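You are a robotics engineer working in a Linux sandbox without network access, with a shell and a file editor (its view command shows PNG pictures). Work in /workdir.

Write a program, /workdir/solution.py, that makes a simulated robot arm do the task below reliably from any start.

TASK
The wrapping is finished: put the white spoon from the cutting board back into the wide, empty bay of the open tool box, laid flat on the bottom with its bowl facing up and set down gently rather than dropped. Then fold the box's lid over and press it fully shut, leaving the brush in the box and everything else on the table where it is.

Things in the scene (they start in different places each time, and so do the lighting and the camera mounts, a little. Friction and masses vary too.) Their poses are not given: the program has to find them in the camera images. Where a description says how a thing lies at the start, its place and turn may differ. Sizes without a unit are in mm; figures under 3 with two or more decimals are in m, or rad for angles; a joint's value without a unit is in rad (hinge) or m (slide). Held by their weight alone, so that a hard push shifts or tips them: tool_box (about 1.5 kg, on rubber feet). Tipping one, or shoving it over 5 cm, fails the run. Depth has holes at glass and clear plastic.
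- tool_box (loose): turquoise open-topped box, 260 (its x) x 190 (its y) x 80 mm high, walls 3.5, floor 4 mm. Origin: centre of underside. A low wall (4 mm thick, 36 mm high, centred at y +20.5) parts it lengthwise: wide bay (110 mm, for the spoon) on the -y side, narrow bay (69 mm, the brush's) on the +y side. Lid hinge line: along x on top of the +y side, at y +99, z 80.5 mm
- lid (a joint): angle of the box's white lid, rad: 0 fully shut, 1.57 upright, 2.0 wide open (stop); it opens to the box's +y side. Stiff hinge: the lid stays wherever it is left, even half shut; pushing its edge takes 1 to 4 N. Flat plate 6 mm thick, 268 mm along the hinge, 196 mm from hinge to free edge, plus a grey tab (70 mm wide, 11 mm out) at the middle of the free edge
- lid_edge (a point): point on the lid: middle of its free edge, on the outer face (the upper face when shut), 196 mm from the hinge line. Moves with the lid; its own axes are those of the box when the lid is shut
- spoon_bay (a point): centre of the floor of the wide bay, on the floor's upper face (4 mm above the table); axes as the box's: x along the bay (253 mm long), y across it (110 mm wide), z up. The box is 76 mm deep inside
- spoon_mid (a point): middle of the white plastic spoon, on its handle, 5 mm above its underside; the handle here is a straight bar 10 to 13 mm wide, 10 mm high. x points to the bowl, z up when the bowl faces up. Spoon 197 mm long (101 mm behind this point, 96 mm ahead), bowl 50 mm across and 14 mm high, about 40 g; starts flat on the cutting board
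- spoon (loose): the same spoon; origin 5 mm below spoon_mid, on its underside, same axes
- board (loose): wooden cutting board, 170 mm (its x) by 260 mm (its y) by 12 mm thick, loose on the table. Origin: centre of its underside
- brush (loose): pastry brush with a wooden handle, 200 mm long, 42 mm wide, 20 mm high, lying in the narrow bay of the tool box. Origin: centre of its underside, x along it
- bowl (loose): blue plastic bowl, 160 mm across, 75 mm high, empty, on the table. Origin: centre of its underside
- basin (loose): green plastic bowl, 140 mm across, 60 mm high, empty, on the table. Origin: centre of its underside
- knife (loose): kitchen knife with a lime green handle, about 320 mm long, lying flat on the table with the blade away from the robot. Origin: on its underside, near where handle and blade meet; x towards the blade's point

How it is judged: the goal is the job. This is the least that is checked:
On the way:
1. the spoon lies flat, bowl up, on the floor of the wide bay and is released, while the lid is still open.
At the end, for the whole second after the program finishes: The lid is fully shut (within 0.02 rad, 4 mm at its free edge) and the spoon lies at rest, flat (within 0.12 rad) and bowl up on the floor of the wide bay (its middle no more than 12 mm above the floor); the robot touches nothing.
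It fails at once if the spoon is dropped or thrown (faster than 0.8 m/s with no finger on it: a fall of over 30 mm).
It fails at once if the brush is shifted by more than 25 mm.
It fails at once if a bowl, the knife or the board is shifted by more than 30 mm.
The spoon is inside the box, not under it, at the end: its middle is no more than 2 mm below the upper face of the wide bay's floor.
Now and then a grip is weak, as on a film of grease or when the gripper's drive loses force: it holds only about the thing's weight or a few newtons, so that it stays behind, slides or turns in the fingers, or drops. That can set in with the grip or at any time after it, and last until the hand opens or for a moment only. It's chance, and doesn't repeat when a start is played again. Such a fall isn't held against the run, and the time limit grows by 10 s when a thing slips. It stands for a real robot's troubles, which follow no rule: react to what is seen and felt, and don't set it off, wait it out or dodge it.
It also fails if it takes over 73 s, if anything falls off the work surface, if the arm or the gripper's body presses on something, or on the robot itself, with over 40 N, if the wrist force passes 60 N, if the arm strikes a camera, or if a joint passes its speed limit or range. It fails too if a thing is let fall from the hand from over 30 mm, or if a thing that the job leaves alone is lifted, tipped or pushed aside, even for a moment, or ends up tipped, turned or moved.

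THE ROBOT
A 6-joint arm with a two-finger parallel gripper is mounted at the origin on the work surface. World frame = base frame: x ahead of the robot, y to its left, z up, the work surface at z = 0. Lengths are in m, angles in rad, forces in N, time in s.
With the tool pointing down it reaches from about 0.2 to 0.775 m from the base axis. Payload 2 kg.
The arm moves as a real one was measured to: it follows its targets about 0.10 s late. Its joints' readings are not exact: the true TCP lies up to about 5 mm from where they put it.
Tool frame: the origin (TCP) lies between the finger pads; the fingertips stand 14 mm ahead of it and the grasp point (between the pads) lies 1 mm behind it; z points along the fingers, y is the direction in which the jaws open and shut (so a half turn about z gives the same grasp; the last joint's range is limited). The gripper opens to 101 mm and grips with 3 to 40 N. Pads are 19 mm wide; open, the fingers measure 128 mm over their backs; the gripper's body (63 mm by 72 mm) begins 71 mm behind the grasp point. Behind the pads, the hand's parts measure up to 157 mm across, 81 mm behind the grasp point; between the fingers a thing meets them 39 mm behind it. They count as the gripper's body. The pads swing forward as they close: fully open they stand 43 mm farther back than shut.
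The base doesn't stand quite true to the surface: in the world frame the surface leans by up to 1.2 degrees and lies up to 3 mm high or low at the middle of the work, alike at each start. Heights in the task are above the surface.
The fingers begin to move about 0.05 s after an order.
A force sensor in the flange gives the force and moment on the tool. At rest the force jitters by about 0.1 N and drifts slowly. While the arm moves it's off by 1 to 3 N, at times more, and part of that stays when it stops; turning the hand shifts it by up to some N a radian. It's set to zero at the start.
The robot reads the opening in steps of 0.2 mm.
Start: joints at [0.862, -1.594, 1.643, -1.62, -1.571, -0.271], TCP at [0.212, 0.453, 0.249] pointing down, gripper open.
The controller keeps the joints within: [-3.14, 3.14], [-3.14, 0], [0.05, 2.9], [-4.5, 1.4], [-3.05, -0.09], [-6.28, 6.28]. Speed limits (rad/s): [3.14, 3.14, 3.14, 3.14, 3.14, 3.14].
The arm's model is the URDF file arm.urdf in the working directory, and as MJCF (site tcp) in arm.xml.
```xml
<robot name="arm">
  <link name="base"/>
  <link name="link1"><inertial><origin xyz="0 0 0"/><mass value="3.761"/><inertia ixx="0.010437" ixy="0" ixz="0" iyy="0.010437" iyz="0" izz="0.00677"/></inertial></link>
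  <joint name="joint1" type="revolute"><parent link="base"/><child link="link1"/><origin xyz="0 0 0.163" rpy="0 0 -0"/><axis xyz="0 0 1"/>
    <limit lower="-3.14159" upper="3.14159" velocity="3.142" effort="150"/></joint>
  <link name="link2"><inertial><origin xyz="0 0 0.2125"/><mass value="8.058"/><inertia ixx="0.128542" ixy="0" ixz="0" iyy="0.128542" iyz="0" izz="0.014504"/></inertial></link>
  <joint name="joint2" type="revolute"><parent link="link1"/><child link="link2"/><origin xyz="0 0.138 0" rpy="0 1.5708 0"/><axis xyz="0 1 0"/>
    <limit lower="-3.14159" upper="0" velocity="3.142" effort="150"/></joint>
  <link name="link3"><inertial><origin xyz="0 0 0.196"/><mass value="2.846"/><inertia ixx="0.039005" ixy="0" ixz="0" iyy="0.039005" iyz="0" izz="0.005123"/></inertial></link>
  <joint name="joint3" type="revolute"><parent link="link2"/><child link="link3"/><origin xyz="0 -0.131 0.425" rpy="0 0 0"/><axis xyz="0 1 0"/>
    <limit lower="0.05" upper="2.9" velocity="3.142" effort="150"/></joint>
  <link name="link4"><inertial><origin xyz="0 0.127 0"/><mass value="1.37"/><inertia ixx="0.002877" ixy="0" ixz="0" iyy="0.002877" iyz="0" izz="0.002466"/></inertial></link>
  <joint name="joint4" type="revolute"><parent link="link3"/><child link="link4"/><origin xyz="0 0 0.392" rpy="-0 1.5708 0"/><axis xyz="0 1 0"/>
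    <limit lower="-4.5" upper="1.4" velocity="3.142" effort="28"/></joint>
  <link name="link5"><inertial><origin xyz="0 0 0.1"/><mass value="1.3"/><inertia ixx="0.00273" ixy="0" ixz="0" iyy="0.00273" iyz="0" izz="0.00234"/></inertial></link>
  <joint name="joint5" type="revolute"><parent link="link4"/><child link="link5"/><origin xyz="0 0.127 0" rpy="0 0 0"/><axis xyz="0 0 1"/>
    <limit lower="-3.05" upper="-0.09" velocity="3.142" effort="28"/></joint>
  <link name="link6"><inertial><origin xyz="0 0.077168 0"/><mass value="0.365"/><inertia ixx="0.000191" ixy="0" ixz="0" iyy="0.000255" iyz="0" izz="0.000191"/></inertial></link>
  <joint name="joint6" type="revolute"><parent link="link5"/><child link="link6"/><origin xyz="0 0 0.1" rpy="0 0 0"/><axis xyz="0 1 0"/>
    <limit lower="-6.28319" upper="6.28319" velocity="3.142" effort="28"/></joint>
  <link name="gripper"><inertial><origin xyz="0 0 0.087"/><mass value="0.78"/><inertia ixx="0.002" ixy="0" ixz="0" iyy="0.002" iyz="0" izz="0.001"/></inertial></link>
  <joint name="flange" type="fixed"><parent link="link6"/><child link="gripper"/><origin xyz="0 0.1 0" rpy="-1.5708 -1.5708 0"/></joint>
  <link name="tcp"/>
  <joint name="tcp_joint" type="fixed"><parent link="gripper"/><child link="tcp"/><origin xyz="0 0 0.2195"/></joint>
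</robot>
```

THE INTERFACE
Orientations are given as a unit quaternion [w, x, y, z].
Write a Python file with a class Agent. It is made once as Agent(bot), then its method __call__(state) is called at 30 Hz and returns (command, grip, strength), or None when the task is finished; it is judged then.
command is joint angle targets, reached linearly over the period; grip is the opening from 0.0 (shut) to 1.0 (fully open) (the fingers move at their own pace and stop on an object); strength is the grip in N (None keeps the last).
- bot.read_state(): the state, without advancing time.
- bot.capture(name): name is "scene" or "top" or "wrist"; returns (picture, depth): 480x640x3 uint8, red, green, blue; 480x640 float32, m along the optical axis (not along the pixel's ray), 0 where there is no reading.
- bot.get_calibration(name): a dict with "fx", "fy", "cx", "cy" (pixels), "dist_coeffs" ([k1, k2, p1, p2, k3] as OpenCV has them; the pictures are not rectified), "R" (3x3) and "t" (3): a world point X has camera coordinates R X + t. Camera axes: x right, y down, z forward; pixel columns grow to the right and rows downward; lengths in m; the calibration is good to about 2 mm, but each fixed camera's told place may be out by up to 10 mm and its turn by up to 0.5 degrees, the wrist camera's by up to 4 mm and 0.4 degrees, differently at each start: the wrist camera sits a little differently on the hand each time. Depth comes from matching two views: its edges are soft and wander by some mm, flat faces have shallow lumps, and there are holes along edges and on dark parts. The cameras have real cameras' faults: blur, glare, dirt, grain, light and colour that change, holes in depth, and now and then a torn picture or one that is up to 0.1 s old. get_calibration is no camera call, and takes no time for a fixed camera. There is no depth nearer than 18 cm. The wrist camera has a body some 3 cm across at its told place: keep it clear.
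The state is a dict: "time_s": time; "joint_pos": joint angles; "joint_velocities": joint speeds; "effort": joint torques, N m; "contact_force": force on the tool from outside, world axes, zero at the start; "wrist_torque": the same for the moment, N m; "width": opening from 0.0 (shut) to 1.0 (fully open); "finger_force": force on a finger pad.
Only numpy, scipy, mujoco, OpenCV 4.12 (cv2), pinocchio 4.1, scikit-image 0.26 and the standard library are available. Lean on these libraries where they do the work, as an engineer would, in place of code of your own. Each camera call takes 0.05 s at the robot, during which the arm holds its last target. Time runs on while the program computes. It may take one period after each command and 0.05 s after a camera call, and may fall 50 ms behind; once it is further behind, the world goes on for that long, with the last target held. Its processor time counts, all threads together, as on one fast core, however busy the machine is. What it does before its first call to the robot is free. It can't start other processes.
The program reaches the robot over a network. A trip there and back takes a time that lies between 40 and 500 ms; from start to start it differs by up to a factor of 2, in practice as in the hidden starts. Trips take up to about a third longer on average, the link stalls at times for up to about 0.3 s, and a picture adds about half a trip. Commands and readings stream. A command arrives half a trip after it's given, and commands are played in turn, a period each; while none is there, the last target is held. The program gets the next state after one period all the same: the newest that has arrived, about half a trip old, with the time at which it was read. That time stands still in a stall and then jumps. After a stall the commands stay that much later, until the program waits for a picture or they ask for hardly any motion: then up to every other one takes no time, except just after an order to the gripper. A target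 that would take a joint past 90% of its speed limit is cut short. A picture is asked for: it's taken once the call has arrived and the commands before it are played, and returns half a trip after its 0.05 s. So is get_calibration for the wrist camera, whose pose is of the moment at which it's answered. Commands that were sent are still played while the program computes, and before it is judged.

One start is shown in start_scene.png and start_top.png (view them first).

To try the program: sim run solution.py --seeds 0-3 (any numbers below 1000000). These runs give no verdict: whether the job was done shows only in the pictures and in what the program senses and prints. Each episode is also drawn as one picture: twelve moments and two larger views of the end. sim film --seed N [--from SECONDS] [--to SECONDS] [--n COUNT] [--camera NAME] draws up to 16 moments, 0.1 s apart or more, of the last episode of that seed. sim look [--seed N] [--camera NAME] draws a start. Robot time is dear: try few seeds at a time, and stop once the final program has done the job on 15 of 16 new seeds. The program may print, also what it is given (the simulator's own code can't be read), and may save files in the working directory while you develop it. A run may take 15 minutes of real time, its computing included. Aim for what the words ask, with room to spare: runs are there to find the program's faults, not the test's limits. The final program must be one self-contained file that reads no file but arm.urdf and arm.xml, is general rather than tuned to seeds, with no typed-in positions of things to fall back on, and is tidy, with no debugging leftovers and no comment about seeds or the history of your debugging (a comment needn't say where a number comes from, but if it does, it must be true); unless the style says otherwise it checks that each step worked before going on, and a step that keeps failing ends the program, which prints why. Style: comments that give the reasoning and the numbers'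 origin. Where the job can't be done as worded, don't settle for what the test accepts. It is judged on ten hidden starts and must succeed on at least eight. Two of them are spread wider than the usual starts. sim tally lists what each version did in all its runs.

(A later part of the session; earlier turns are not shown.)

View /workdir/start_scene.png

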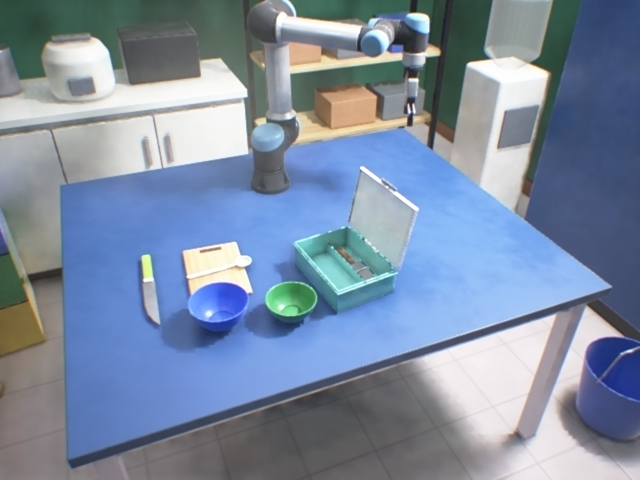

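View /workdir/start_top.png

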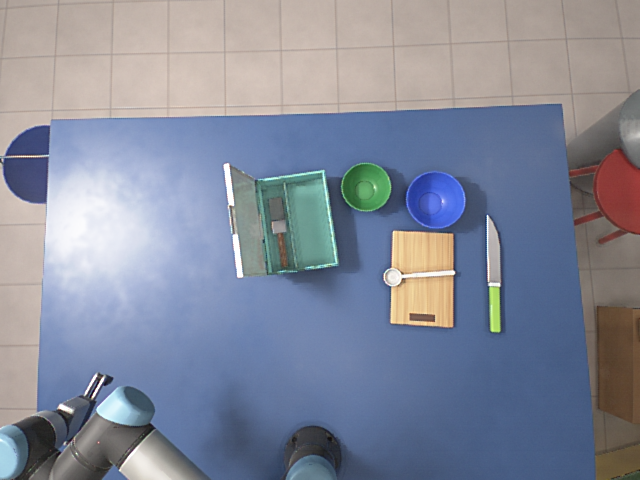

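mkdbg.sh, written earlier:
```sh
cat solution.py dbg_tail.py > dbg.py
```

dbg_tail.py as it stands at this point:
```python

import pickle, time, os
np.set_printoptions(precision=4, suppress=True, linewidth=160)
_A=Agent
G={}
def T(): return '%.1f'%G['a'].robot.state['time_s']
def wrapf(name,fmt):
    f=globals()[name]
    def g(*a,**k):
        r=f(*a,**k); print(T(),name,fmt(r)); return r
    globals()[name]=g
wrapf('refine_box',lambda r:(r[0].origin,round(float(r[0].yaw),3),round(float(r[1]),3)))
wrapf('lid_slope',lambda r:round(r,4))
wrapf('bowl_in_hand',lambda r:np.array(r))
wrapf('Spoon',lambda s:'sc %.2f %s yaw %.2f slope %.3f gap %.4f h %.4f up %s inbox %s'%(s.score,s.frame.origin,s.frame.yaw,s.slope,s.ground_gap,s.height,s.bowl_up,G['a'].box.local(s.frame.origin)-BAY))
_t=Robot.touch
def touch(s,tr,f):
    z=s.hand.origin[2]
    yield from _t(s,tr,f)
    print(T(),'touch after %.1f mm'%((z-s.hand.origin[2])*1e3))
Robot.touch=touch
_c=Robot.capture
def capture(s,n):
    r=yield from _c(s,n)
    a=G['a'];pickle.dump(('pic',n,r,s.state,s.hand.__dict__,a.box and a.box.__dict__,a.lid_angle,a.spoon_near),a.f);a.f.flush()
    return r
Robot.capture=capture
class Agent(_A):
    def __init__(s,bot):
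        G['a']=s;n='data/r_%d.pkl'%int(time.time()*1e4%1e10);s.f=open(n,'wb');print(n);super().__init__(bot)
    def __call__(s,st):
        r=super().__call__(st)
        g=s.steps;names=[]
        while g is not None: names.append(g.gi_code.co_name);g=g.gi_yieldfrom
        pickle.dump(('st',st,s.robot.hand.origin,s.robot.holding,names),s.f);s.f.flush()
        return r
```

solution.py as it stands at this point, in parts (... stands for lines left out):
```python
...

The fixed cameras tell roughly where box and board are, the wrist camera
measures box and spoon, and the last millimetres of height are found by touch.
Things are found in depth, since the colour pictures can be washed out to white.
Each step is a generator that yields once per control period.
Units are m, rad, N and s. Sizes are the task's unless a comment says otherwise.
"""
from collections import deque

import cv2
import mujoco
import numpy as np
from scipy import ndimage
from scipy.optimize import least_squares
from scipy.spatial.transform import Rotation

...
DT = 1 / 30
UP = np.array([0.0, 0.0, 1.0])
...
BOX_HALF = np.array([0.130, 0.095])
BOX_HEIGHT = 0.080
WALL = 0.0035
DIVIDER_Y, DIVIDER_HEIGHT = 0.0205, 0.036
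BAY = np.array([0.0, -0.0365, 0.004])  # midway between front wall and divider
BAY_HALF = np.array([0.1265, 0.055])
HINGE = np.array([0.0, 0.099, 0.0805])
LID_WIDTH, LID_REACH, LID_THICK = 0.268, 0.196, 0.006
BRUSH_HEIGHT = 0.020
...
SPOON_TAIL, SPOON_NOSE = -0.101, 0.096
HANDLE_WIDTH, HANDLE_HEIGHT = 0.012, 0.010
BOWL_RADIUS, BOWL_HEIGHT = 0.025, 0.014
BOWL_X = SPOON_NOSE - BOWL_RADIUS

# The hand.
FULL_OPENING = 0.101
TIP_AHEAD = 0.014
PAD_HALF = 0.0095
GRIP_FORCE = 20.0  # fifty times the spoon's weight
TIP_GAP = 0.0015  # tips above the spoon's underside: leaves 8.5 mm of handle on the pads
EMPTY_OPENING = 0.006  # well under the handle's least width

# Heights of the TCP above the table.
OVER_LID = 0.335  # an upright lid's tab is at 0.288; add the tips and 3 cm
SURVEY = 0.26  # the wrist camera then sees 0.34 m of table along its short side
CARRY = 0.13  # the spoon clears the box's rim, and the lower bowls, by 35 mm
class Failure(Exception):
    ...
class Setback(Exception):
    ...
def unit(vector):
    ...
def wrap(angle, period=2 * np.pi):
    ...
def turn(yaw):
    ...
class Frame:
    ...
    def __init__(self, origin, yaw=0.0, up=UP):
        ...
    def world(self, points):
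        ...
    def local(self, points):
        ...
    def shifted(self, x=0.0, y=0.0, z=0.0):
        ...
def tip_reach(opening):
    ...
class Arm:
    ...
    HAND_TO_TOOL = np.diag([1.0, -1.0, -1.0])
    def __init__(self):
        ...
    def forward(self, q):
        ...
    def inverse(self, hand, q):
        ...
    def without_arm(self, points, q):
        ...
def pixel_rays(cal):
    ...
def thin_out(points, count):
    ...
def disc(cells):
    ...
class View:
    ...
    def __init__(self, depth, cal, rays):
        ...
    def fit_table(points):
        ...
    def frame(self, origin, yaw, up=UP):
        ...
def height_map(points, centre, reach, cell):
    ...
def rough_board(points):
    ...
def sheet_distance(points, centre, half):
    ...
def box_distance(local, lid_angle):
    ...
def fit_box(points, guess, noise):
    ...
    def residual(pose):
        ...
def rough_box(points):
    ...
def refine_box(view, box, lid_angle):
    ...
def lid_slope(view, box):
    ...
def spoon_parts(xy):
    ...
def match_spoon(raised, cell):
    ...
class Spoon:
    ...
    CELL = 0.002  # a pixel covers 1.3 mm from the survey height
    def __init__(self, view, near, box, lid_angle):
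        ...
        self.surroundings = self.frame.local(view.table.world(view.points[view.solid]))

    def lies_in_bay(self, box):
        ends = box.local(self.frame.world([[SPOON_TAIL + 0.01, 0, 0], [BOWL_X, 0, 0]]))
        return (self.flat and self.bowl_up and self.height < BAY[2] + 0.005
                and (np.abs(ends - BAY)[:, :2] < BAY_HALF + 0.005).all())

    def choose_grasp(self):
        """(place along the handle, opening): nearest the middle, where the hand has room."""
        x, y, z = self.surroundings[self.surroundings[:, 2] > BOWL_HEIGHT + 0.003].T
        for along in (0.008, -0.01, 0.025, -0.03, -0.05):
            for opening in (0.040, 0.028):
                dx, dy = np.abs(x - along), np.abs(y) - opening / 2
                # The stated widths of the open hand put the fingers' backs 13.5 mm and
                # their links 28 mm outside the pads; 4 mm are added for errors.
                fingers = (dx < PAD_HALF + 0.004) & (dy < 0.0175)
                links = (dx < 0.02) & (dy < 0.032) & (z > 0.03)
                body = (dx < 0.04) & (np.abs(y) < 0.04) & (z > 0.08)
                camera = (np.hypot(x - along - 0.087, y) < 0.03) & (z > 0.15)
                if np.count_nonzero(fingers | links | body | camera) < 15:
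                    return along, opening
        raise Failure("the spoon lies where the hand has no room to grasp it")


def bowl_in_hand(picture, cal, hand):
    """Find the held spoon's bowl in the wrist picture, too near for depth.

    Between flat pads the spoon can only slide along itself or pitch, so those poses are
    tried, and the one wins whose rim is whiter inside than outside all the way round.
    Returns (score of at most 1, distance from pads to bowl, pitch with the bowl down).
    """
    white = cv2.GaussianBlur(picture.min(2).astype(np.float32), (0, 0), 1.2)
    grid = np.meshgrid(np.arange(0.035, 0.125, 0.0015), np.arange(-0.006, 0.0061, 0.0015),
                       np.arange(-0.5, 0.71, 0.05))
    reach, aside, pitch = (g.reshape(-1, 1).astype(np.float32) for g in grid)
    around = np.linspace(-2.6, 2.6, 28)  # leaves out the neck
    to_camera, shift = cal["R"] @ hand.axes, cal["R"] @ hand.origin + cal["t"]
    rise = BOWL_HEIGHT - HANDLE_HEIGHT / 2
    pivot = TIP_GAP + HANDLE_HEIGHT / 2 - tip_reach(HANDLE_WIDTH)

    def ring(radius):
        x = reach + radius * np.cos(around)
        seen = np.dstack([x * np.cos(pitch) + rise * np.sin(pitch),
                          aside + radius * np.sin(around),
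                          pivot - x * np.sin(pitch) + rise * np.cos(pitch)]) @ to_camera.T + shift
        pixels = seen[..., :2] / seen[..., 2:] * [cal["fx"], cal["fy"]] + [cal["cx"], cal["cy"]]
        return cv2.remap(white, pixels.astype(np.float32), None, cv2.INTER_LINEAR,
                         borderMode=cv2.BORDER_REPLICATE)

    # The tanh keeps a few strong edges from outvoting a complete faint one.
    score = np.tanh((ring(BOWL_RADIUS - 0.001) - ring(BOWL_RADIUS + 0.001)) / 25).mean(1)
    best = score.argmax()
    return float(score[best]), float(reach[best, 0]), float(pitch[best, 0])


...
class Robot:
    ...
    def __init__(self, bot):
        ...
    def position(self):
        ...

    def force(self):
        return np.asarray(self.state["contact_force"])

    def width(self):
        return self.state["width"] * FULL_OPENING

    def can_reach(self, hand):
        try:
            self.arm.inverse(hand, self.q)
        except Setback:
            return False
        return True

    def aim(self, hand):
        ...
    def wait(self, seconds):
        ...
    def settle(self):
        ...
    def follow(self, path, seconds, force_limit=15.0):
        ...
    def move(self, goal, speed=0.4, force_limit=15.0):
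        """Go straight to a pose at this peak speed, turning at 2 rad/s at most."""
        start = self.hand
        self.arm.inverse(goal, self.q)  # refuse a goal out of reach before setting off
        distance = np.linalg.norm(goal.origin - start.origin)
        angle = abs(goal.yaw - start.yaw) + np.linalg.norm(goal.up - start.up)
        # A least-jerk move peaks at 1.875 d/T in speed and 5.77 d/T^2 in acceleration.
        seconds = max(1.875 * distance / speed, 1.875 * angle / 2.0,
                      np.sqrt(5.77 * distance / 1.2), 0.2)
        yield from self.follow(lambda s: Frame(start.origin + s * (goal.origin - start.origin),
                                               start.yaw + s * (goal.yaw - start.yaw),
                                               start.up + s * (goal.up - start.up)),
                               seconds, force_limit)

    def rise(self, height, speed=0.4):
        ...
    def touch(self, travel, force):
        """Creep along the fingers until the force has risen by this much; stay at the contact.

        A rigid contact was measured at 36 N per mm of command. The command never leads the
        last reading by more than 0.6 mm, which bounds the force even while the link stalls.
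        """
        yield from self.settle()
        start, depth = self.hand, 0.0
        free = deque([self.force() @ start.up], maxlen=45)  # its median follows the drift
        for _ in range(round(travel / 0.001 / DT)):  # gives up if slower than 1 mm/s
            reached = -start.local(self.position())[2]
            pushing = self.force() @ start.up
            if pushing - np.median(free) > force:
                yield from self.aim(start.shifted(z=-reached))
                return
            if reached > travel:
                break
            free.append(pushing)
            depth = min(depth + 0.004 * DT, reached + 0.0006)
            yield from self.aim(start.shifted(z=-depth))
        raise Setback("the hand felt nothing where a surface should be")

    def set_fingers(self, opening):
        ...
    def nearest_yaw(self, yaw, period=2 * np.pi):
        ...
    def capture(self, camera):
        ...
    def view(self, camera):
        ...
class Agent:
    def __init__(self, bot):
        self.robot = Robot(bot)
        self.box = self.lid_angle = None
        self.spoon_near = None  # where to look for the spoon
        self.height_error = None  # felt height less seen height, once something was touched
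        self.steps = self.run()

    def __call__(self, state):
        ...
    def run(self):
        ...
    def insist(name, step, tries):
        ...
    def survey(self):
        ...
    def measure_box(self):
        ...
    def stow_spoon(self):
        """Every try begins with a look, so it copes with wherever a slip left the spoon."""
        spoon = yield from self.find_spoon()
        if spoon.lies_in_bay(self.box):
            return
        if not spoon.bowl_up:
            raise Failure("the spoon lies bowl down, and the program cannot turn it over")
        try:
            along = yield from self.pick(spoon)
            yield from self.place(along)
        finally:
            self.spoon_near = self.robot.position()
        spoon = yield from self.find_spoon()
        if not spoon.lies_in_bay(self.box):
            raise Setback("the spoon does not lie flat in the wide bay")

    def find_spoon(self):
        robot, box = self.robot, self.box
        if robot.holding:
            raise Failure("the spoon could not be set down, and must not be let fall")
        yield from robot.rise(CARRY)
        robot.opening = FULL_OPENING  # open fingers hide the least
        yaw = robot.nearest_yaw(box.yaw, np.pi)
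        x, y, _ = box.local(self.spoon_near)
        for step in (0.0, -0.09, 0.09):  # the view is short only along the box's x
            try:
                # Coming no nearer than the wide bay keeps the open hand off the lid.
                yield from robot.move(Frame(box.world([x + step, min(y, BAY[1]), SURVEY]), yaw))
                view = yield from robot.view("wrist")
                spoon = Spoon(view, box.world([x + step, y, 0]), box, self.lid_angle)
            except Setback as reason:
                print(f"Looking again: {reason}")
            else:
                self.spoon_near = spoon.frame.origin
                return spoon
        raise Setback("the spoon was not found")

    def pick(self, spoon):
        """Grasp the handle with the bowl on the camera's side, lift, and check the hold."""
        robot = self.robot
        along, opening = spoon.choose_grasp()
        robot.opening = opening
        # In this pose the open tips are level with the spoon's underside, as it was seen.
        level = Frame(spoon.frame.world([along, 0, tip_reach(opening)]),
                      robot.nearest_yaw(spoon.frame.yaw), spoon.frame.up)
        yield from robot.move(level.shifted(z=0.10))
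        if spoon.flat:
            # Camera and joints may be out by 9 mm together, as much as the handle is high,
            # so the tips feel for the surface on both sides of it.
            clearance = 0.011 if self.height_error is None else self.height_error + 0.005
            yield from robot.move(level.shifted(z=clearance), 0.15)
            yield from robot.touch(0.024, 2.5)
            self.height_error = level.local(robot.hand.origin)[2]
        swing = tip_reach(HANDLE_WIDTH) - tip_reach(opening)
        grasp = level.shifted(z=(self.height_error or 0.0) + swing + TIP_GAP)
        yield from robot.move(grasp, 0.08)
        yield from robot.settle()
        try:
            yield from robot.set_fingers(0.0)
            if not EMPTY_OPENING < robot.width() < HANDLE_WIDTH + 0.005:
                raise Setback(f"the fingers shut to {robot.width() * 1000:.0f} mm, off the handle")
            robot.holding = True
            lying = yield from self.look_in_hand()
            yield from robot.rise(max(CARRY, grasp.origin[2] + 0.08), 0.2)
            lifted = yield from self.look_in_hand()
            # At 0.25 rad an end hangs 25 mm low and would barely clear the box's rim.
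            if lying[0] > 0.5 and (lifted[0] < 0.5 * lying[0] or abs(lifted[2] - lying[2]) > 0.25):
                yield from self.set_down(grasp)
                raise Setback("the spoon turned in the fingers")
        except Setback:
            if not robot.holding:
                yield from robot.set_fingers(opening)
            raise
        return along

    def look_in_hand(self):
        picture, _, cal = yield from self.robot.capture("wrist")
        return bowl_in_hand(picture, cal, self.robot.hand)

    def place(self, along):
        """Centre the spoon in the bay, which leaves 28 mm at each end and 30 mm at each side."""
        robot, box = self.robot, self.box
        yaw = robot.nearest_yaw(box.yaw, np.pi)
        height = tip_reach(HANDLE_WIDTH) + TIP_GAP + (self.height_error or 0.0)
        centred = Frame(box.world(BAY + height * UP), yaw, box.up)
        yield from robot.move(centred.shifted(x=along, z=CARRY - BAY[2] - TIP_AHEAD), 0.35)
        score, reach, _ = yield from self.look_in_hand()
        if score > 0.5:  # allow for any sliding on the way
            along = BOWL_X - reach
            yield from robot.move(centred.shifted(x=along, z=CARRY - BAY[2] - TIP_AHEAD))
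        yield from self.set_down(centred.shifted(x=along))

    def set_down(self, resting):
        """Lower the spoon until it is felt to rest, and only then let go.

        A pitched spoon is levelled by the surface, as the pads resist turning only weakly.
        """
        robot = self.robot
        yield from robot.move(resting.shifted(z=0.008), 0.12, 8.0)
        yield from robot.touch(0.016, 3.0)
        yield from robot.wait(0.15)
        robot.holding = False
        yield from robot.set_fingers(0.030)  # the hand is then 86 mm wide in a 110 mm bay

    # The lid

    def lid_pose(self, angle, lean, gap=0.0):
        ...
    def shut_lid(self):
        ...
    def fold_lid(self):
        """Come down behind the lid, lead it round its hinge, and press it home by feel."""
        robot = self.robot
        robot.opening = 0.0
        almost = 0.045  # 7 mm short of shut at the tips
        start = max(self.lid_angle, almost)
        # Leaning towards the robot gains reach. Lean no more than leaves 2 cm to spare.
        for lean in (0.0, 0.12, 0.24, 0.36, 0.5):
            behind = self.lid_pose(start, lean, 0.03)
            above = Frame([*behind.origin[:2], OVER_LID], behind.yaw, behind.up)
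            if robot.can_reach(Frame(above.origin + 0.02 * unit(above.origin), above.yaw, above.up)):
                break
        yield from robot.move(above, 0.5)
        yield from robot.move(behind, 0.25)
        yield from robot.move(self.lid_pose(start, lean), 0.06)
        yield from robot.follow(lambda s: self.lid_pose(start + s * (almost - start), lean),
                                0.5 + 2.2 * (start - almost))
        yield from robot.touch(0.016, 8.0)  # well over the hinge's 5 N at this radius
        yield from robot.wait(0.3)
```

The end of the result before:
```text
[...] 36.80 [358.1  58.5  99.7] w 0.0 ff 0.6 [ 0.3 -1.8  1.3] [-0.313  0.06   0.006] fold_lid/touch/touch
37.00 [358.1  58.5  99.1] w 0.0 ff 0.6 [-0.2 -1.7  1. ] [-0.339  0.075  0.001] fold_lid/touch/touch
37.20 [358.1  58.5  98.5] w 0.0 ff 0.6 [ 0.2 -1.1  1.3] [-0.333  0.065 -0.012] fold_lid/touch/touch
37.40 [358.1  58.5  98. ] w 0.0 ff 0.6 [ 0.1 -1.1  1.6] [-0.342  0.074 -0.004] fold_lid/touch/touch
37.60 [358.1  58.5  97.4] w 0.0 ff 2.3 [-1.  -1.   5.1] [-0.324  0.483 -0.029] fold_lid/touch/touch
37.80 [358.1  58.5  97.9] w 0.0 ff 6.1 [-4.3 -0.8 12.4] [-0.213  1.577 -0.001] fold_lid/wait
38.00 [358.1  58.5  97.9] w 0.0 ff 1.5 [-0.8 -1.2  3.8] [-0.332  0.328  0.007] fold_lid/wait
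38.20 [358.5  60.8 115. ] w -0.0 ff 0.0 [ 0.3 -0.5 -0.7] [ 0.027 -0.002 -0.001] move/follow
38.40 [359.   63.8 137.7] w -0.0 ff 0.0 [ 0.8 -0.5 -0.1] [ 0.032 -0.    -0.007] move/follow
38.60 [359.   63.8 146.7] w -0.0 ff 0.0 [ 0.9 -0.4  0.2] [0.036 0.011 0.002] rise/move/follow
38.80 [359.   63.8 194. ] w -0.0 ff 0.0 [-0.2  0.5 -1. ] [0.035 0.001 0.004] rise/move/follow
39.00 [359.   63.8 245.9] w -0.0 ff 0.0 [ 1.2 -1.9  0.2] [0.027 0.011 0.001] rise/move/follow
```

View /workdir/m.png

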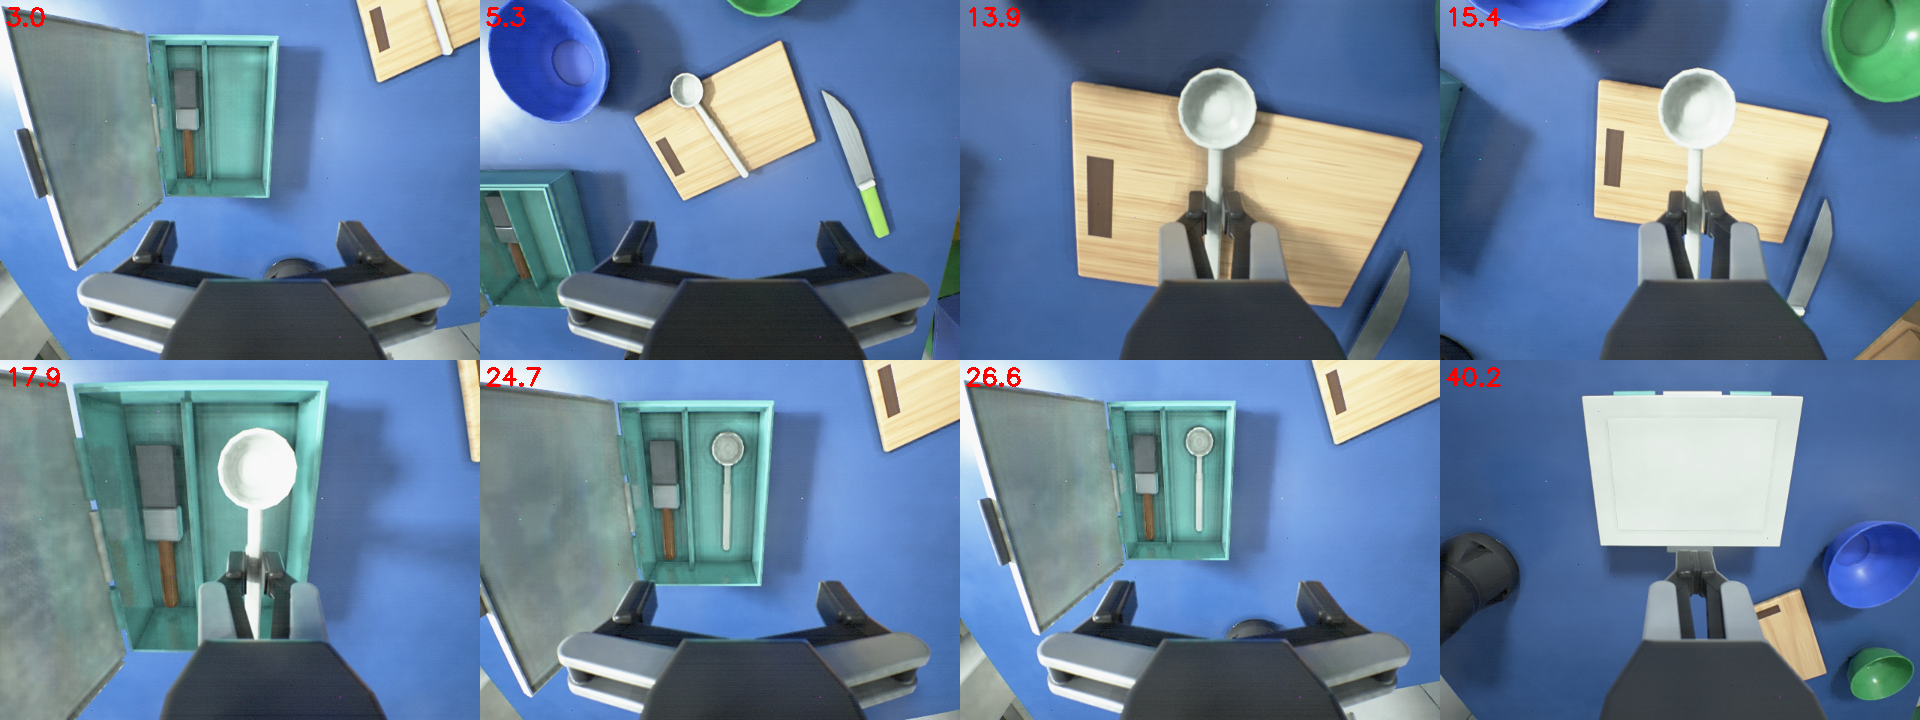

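```bash
cd /workdir; sim run dbg.py --seeds 2-7 | tee run1.txt
```

```text
seed 2: ran (40.13 s, 1.18 s of it while the program computed)
  peaks (forces smoothed over 0.04 s; joint_speed as a share of its limit): {'wrist_N': 12.13, 'joint_speed': 0.61}
  printed:
    data/r_2177245900.pkl
    3.0 refine_box (array([0.4925, 0.1266, 0.0001]), -0.179, 1.668)
    4.7 Spoon sc 0.95 [ 0.5282 -0.1444  0.0119] yaw 4.57 slope 0.009 gap 0.0013 h 0.0129 up True inbox [ 0.0834 -0.2237  0.0082]
    12.1 touch after 12.8 mm
    13.2 bowl_in_hand [0.9771 0.0545 0.15  ]
    14.7 bowl_in_hand [0.7419 0.0545 0.15  ]
    16.6 bowl_in_hand [0.9956 0.0545 0.15  ]
    21.4 touch after 6.5 mm
    23.6 Spoon sc 0.99 [0.4852 0.0885 0.0053] yaw 6.10 slope 0.018 gap 0.0012 h 0.0047 up True inbox [-0.0004 -0.0023  0.0014]
    25.6 refine_box (array([ 0.4924,  0.1264, -0.    ]), -0.181, 1.67)
    36.0 touch after 6.3 mm
    38.6 lid_slope -0.0002
    Done: the spoon lies in the wide bay and the lid is shut.
seed 3: ran (40.66 s, 1.34 s of it while the program computed)
  peaks (forces smoothed over 0.04 s; joint_speed as a share of its limit): {'wrist_N': 11.07, 'joint_speed': 0.75}
  printed:
    data/r_2177245898.pkl
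    3.0 refine_box (array([0.5423, 0.1641, 0.0038]), 0.016, 1.81)
    4.8 Spoon sc 0.97 [ 0.5063 -0.1335  0.0136] yaw 1.28 slope 0.003 gap 0.0010 h 0.0125 up True inbox [-0.0408 -0.2604  0.0085]
    12.6 touch after 14.7 mm
    13.7 bowl_in_hand [0.994 0.059 0.1  ]
    15.1 bowl_in_hand [0.9933 0.059  0.1   ]
    17.0 bowl_in_hand [0.9998 0.059  0.1   ]
    21.4 touch after 7.1 mm
    23.6 Spoon sc 0.98 [0.5439 0.1275 0.0081] yaw 0.03 slope 0.007 gap 0.0009 h 0.0043 up True inbox [ 0.001  -0.0001  0.0006]
    25.5 refine_box (array([0.5423, 0.1642, 0.0037]), 0.018, 1.809)
    36.6 touch after 7.0 mm
    39.0 lid_slope 0.0003
    Done: the spoon lies in the wide bay and the lid is shut.
seed 4: ran (40.15 s, 1.24 s of it while the program computed)
  peaks (forces smoothed over 0.04 s; joint_speed as a share of its limit): {'wrist_N': 10.8, 'joint_speed': 0.31}
  printed:
    data/r_2177245899.pkl
    3.1 refine_box (array([ 0.5701,  0.1792, -0.0032]), -0.181, 1.851)
    5.7 Spoon sc 1.00 [ 0.481  -0.2784  0.0057] yaw 6.12 slope 0.012 gap 0.0013 h 0.0129 up True inbox [-0.0051 -0.4296  0.0089]
    11.3 touch after 8.0 mm
    12.3 bowl_in_hand [0.9993 0.065  0.15  ]
    13.9 bowl_in_hand [0.9891 0.065  0.15  ]
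    16.6 bowl_in_hand [0.9999 0.065  0.1   ]
    20.9 touch after 6.4 mm
    23.2 Spoon sc 1.00 [0.5624 0.1432 0.0019] yaw 6.10 slope 0.014 gap 0.0014 h 0.0044 up True inbox [-0.0011 -0.0002  0.0015]
    25.1 refine_box (array([ 0.5699,  0.1794, -0.0032]), -0.18, 1.849)
    36.0 touch after 6.5 mm
    38.6 lid_slope -0.0009
    Done: the spoon lies in the wide bay and the lid is shut.
seed 5: ran (40.28 s, 1.18 s of it while the program computed)
  peaks (forces smoothed over 0.04 s; joint_speed as a share of its limit): {'wrist_N': 11.49, 'joint_speed': 0.62}
  printed:
    data/r_2177245908.pkl
    2.8 refine_box (array([0.5235, 0.2252, 0.0009]), -0.106, 1.601)
    5.2 Spoon sc 0.98 [ 0.5288 -0.2543  0.0103] yaw 1.11 slope 0.015 gap 0.0011 h 0.0128 up True inbox [ 0.0563 -0.4396  0.0071]
    12.1 touch after 11.9 mm
    13.1 bowl_in_hand [0.9942 0.0635 0.1   ]
    14.6 bowl_in_hand [0.9914 0.0635 0.15  ]
    17.4 bowl_in_hand [0.9982 0.065  0.1   ]
    21.7 touch after 7.1 mm
    24.0 Spoon sc 0.99 [0.5185 0.187  0.0057] yaw 6.18 slope 0.018 gap 0.0014 h 0.0043 up True inbox [-0.0009 -0.0019  0.001 ]
    25.9 refine_box (array([0.5232, 0.225 , 0.0007]), -0.104, 1.601)
    36.1 touch after 6.9 mm
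    38.8 lid_slope -0.0016
    Done: the spoon lies in the wide bay and the lid is shut.
seed 6: ran (40.91 s, 1.21 s of it while the program computed)
  peaks (forces smoothed over 0.04 s; joint_speed as a share of its limit): {'wrist_N': 11.71, 'joint_speed': 0.47}
  printed:
    data/r_2177610900.pkl
    2.8 refine_box (array([0.4867, 0.2198, 0.0044]), -0.064, 1.794)
    5.3 Spoon sc 0.96 [ 0.4074 -0.2511  0.0129] yaw 5.47 slope 0.014 gap 0.0009 h 0.0127 up True inbox [-0.0491 -0.4385  0.0083]
    12.8 touch after 16.0 mm
    13.8 bowl_in_hand [0.9911 0.0635 0.05  ]
    15.2 bowl_in_hand [0.937  0.0635 0.05  ]
    18.1 bowl_in_hand [0.9805 0.0635 0.05  ]
    22.4 touch after 7.0 mm
    24.6 Spoon sc 0.96 [0.4848 0.1816 0.009 ] yaw 6.23 slope 0.013 gap 0.0012 h 0.0044 up True inbox [ 0.0006 -0.0017  0.0008]
    26.4 refine_box (array([0.4867, 0.2198, 0.0042]), -0.063, 1.794)
    36.9 touch after 6.8 mm
    39.3 lid_slope -0.0013
    Done: the spoon lies in the wide bay and the lid is shut.
seed 7: ran (42.5 s, 1.22 s of it while the program computed)
  peaks (forces smoothed over 0.04 s; joint_speed as a share of its limit): {'wrist_N': 12.86, 'joint_speed': 0.7}
  printed:
    data/r_2177613100.pkl
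    2.5 refine_box (array([0.4275, 0.2392, 0.0025]), -0.121, 1.827)
    5.3 Spoon sc 0.98 [ 0.5094 -0.3093  0.0126] yaw 2.55 slope 0.013 gap 0.0012 h 0.0128 up True inbox [ 0.1473 -0.4981  0.0084]
    14.6 touch after 14.9 mm
    15.6 bowl_in_hand [0.9913 0.0545 0.1   ]
    17.1 bowl_in_hand [0.952  0.0545 0.1   ]
    20.2 bowl_in_hand [0.999  0.0545 0.1   ]
    24.3 touch after 7.1 mm
    26.5 Spoon sc 0.98 [0.4216 0.2016 0.0071] yaw 3.02 slope 0.018 gap 0.0012 h 0.0045 up True inbox [-0.0013 -0.0015  0.0008]
    28.4 refine_box (array([0.4301, 0.2373, 0.0024]), -0.122, 1.829)
    38.5 touch after 6.4 mm
    40.9 lid_slope -0.0009
    Done: the spoon lies in the wide bay and the lid is shut.
seed 2 drawn, picture: /workdir/pics/film_13_2.png
seed 3 drawn, picture: /workdir/pics/film_13_3.png
seed 4 drawn, picture: /workdir/pics/film_13_4.png
seed 5 drawn, picture: /workdir/pics/film_13_5.png
seed 6 drawn, picture: /workdir/pics/film_13_6.png
seed 7 drawn, picture: /workdir/pics/film_13_7.png
6 run
```

```bash
cd /workdir; python3 - <<'E'
s=open('solution.py').read()
def R(a,b):
    global s
    assert s.count(a)==1,a
    s=s.replace(a,b)
def between(a,b,new):
    global s
    i=s.index(a);j=s.index(b,i);s=s[:i]+new+s[j:]
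R("turning at 2 rad/s at most","turning at 1.7 rad/s at most");R("angle / 2.0","angle / 1.7")
between("    def choose_grasp","def bowl_in_hand",'''    def choose_grasp(self):
        """Returns (place along the handle, opening, height of what lies under the tips).

        The first choice is 8 mm towards the bowl, about where the spoon's sizes put its
        balance point, with 17 mm of play on each side. The others are for tight places.
        """
        x, y, z = self.surroundings[np.abs(self.surroundings[:, 1]) < 0.06].T
        options = []
        for along, opening in product((0.008, -0.01, 0.025, -0.03, -0.05), (0.046, 0.036, 0.028)):
            dx, dy = np.abs(x - along), np.abs(y) - opening / 2
            # The stated widths of the open hand put the fingers' backs 13.5 mm and
            # their links 28 mm outside the pads; 4 mm are added for errors.
            fingers = (dx < PAD_HALF + 0.004) & (dy < 0.0175) & (np.abs(y) > HANDLE_WIDTH)
            links = (dx < 0.02) & (dy < 0.032) & (z > 0.03)
            body = (dx < 0.04) & (np.abs(y) < 0.04) & (z > 0.08)
            camera = (np.hypot(x - along - CAMERA_ASIDE, y) < 0.03) & (z > 0.15)
            step = max(0.0, np.percentile(z[fingers], 97)) if fingers.any() else 0.0
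            if np.count_nonzero(links | body | camera) < 15 and step < 0.02:
                options.append((along, opening, step))
        if not options:
            raise Setback("the hand has no room to grasp the spoon where it lies")
        return min(options, key=lambda option: max(option[2], 0.004))  # less is depth noise


''')
R("from collections import deque\n","from collections import deque\nfrom itertools import product\n")
R("PAD_HALF = 0.0095\n","PAD_HALF = 0.0095\nCAMERA_ASIDE = 0.087  # from the wrist camera's calibration\n")
R('''"""Creep along the fingers until the force has risen by this much; stay at the contact.
''','''"""Creep along the fingers until the force has risen by this much; tell if it did.
''')
R("""z=-reached))
                return
            if reached > travel:
                break
""","""z=-reached))
                return True
            if reached > travel:
                return False
""")
R('raise Setback("the hand felt nothing where a surface should be")','raise Setback("the hand does not advance")')
R("""    def can_reach(""","""    def grip_is_firm(self):
        return self.state["finger_force"] > GRIP_FORCE / 2

    def can_reach(""")
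R("""        self.height_error = None  #""","""        self.grasp = None  # the hand's pose when it last took the spoon
        self.height_error = None  #""")
R('''left the spoon."""
        spoon = yield''','''left the spoon."""
        if self.robot.holding:
            yield from self.put_back()
        spoon = yield''')
R("""        if robot.holding:
            raise Failure("the spoon could not be set down, and must not be let fall")
""","")
R("""            raise Failure("the spoon lies bowl down, and the program cannot turn it over")""","""            raise Setback("the spoon lies bowl down, and the program cannot turn it over")""")
between("    def pick(","    def look_in_hand",'''    def pick(self, spoon):
        """Take the handle with the bowl on the camera's side; returns where along it."""
        robot = self.robot
        along, opening, step = spoon.choose_grasp()
        robot.opening = opening
        # In this pose the open tips are level with the spoon's underside, as it was seen.
        level = Frame(spoon.frame.world([along, 0, tip_reach(opening)]),
                      robot.nearest_yaw(spoon.frame.yaw), spoon.frame.up)
        yield from robot.move(level.shifted(z=0.10))
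        if self.height_error is None:
            # Camera and joints may be out by 9 mm together, as much as the handle is high,
            # so the tips feel for the board on both sides of it.
            yield from robot.move(level.shifted(z=step + 0.010), 0.15)
            if not (yield from robot.touch(step + 0.022, 2.5)):
                raise Setback("the fingers felt no board beside the spoon")
            self.height_error = level.local(robot.hand.origin)[2]
        else:
            # A fallen spoon may lean on something, with only air for the tips to meet.
            yield from robot.move(level.shifted(z=self.height_error + step + 0.005), 0.15)
            yield from robot.touch(step + 0.007, 2.5)
        swing = tip_reach(HANDLE_WIDTH) - tip_reach(opening)
        self.grasp = robot.hand.shifted(z=swing + TIP_GAP)
        yield from robot.move(self.grasp, 0.08)
        yield from robot.settle()
        yield from self.grip(opening)
        yield from self.lift()
        return along

    def grip(self, opening):
        """Shut the fingers; if the handle is not felt firmly between them, take a new grip."""
        robot = self.robot
        for _ in range(2):
            yield from robot.set_fingers(0.0)
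            if EMPTY_OPENING < robot.width() < HANDLE_WIDTH + 0.005 and robot.grip_is_firm():
                robot.holding = True
                return
            print(f"Poor grip: {robot.width() * 1000:.0f} mm, {robot.state['finger_force']:.0f} N")
            yield from robot.set_fingers(opening)
        raise Setback("the fingers get no firm grip on the handle")

    def lift(self):
        """Lift straight up, and see that the spoon still sits as it did before it left the ground."""
        robot = self.robot
        score_before, _, pitch_before = yield from self.look_in_hand()
        yield from robot.rise(max(CARRY, self.grasp.origin[2] + 0.06), 0.2)
        score, _, pitch = yield from self.look_in_hand()
        if not robot.grip_is_firm():
            raise Setback("the grip has gone weak")
        # At 0.25 rad an end hangs 25 mm low and would barely clear the box's rim.
        if score_before > 0.5 and (score < score_before / 2 or abs(pitch - pitch_before) > 0.25):
            raise Setback("the spoon turned in the fingers")

    def put_back(self):
        """Return a spoon that is badly held to where it was taken from."""
        robot = self.robot
        yield from robot.rise(CARRY, 0.2)
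        above = [*self.grasp.origin[:2], robot.hand.origin[2]]
        try:
            yield from robot.move(Frame(above, self.grasp.yaw, self.grasp.up), 0.35)
            yield from self.set_down(self.grasp)
        finally:
            self.spoon_near = robot.position()

''')
R("""z=0.008), 0.12, 8.0)
        yield from robot.touch(0.016, 3.0)
""","""z=0.010), 0.12)
        if not (yield from robot.touch(0.018, 3.0)):
            raise Setback("nothing was felt under the spoon")
""")
R("""        yield from robot.touch(0.016, 8.0)  # well over the hinge's 5 N at this radius
""","""        if not (yield from robot.touch(0.016, 8.0)):  # 8 N on top of what the hinge takes
            raise Setback("the lid was not felt to meet the box")
""")
open('solution.py','w').write(s)
s=open('dbg_tail.py').read()
R("    yield from _t(s,tr,f)\n","    r=yield from _t(s,tr,f)\n");R("origin[2])*1e3))\n","origin[2])*1e3),r);return r\n")
open('dbg_tail.py','w').write(s)
E
sh mkdbg.sh
cat > inj.py <<'E'

_B=Agent
class Agent(_B):
    n=None
    def __call__(s,st):
        r=super().__call__(st)
        if r is None: return r
        if s.n is None and s.robot.holding and s.box.local(s.robot.position())[1]>YDROP: s.n=0;print(T(),'INJECT')
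        if s.n is not None and s.n<4:
            s.n+=1; return r[0],0.16,r[2]
        return r
E
(cat dbg.py; echo "YDROP=-0.27"; cat inj.py) > injA.py
(cat dbg.py; echo "YDROP=-0.075"; cat inj.py) > injB.py
sim run injA.py --seeds 5; sim run injB.py --seeds 6
```

```text
seed 5: ran (22.09 s, 2.31 s of it while the program computed)
  peaks (forces smoothed over 0.04 s; joint_speed as a share of its limit): {'wrist_N': 6.23, 'joint_speed': 0.54}
  printed:
    data/r_2182425182.pkl
    2.8 refine_box (array([0.5234, 0.2251, 0.0008]), -0.105, 1.601)
    5.3 Spoon sc 0.98 [ 0.528  -0.2568  0.0103] yaw 1.10 slope 0.013 gap 0.0014 h 0.0128 up True inbox [ 0.0553 -0.4422  0.0072]
    12.3 touch after 11.8 mm True
    13.4 bowl_in_hand [0.9977 0.0665 0.15  ]
    14.9 bowl_in_hand [0.995  0.0665 0.15  ]
    16.4 INJECT
    Setback while putting the spoon away: the spoon slipped out of the fingers
    18.1 Spoon sc 0.97 [0.5055 0.1059 0.0005] yaw 6.14 slope 0.015 gap 0.0011 h 0.0001 up True inbox [-0.0052 -0.0839 -0.0038]
    Setback while putting the spoon away: the hand has no room to grasp the spoon where it lies
    19.1 Spoon sc 0.93 [0.5056 0.1064 0.0003] yaw 6.15 slope 0.017 gap 0.0008 h -0.0003 up True inbox [-0.0052 -0.0835 -0.004 ]
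    Setback while putting the spoon away: the hand has no room to grasp the spoon where it lies
    20.1 Spoon sc 0.96 [0.5056 0.106  0.0006] yaw 6.15 slope 0.017 gap 0.0010 h 0.0000 up True inbox [-0.0052 -0.0838 -0.0037]
    Setback while putting the spoon away: the hand has no room to grasp the spoon where it lies
    Stopped: putting the spoon away failed 4 times
seed 5 drawn, picture: /workdir/pics/film_14_5.png
1 run
seed 6: ran (36.15 s, 1.3 s of it while the program computed)
  peaks (forces smoothed over 0.04 s; joint_speed as a share of its limit): {'wrist_N': 11.26, 'joint_speed': 0.47}
  printed:
    data/r_2182651826.pkl
    2.9 refine_box (array([0.4866, 0.2199, 0.0045]), -0.063, 1.795)
    5.3 Spoon sc 0.95 [ 0.4096 -0.2529  0.0128] yaw 5.47 slope 0.011 gap 0.0010 h 0.0126 up True inbox [-0.0471 -0.4401  0.0084]
    12.9 touch after 16.0 mm True
    14.0 bowl_in_hand [0.9785 0.0605 0.1   ]
    15.5 bowl_in_hand [0.9201 0.0605 0.15  ]
    17.8 INJECT
    Setback while putting the spoon away: the spoon slipped out of the fingers
    19.5 Spoon sc 0.99 [0.4851 0.1805 0.0089] yaw 6.20 slope 0.014 gap 0.0008 h 0.0043 up True inbox [ 0.001  -0.0028  0.0007]
    21.4 refine_box (array([0.4865, 0.2197, 0.0044]), -0.062, 1.795)
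    32.3 touch after 7.0 mm True
    34.7 lid_slope -0.0007
    Done: the spoon lies in the wide bay and the lid is shut.
seed 6 drawn, picture: /workdir/pics/film_15_6.png
1 run
```

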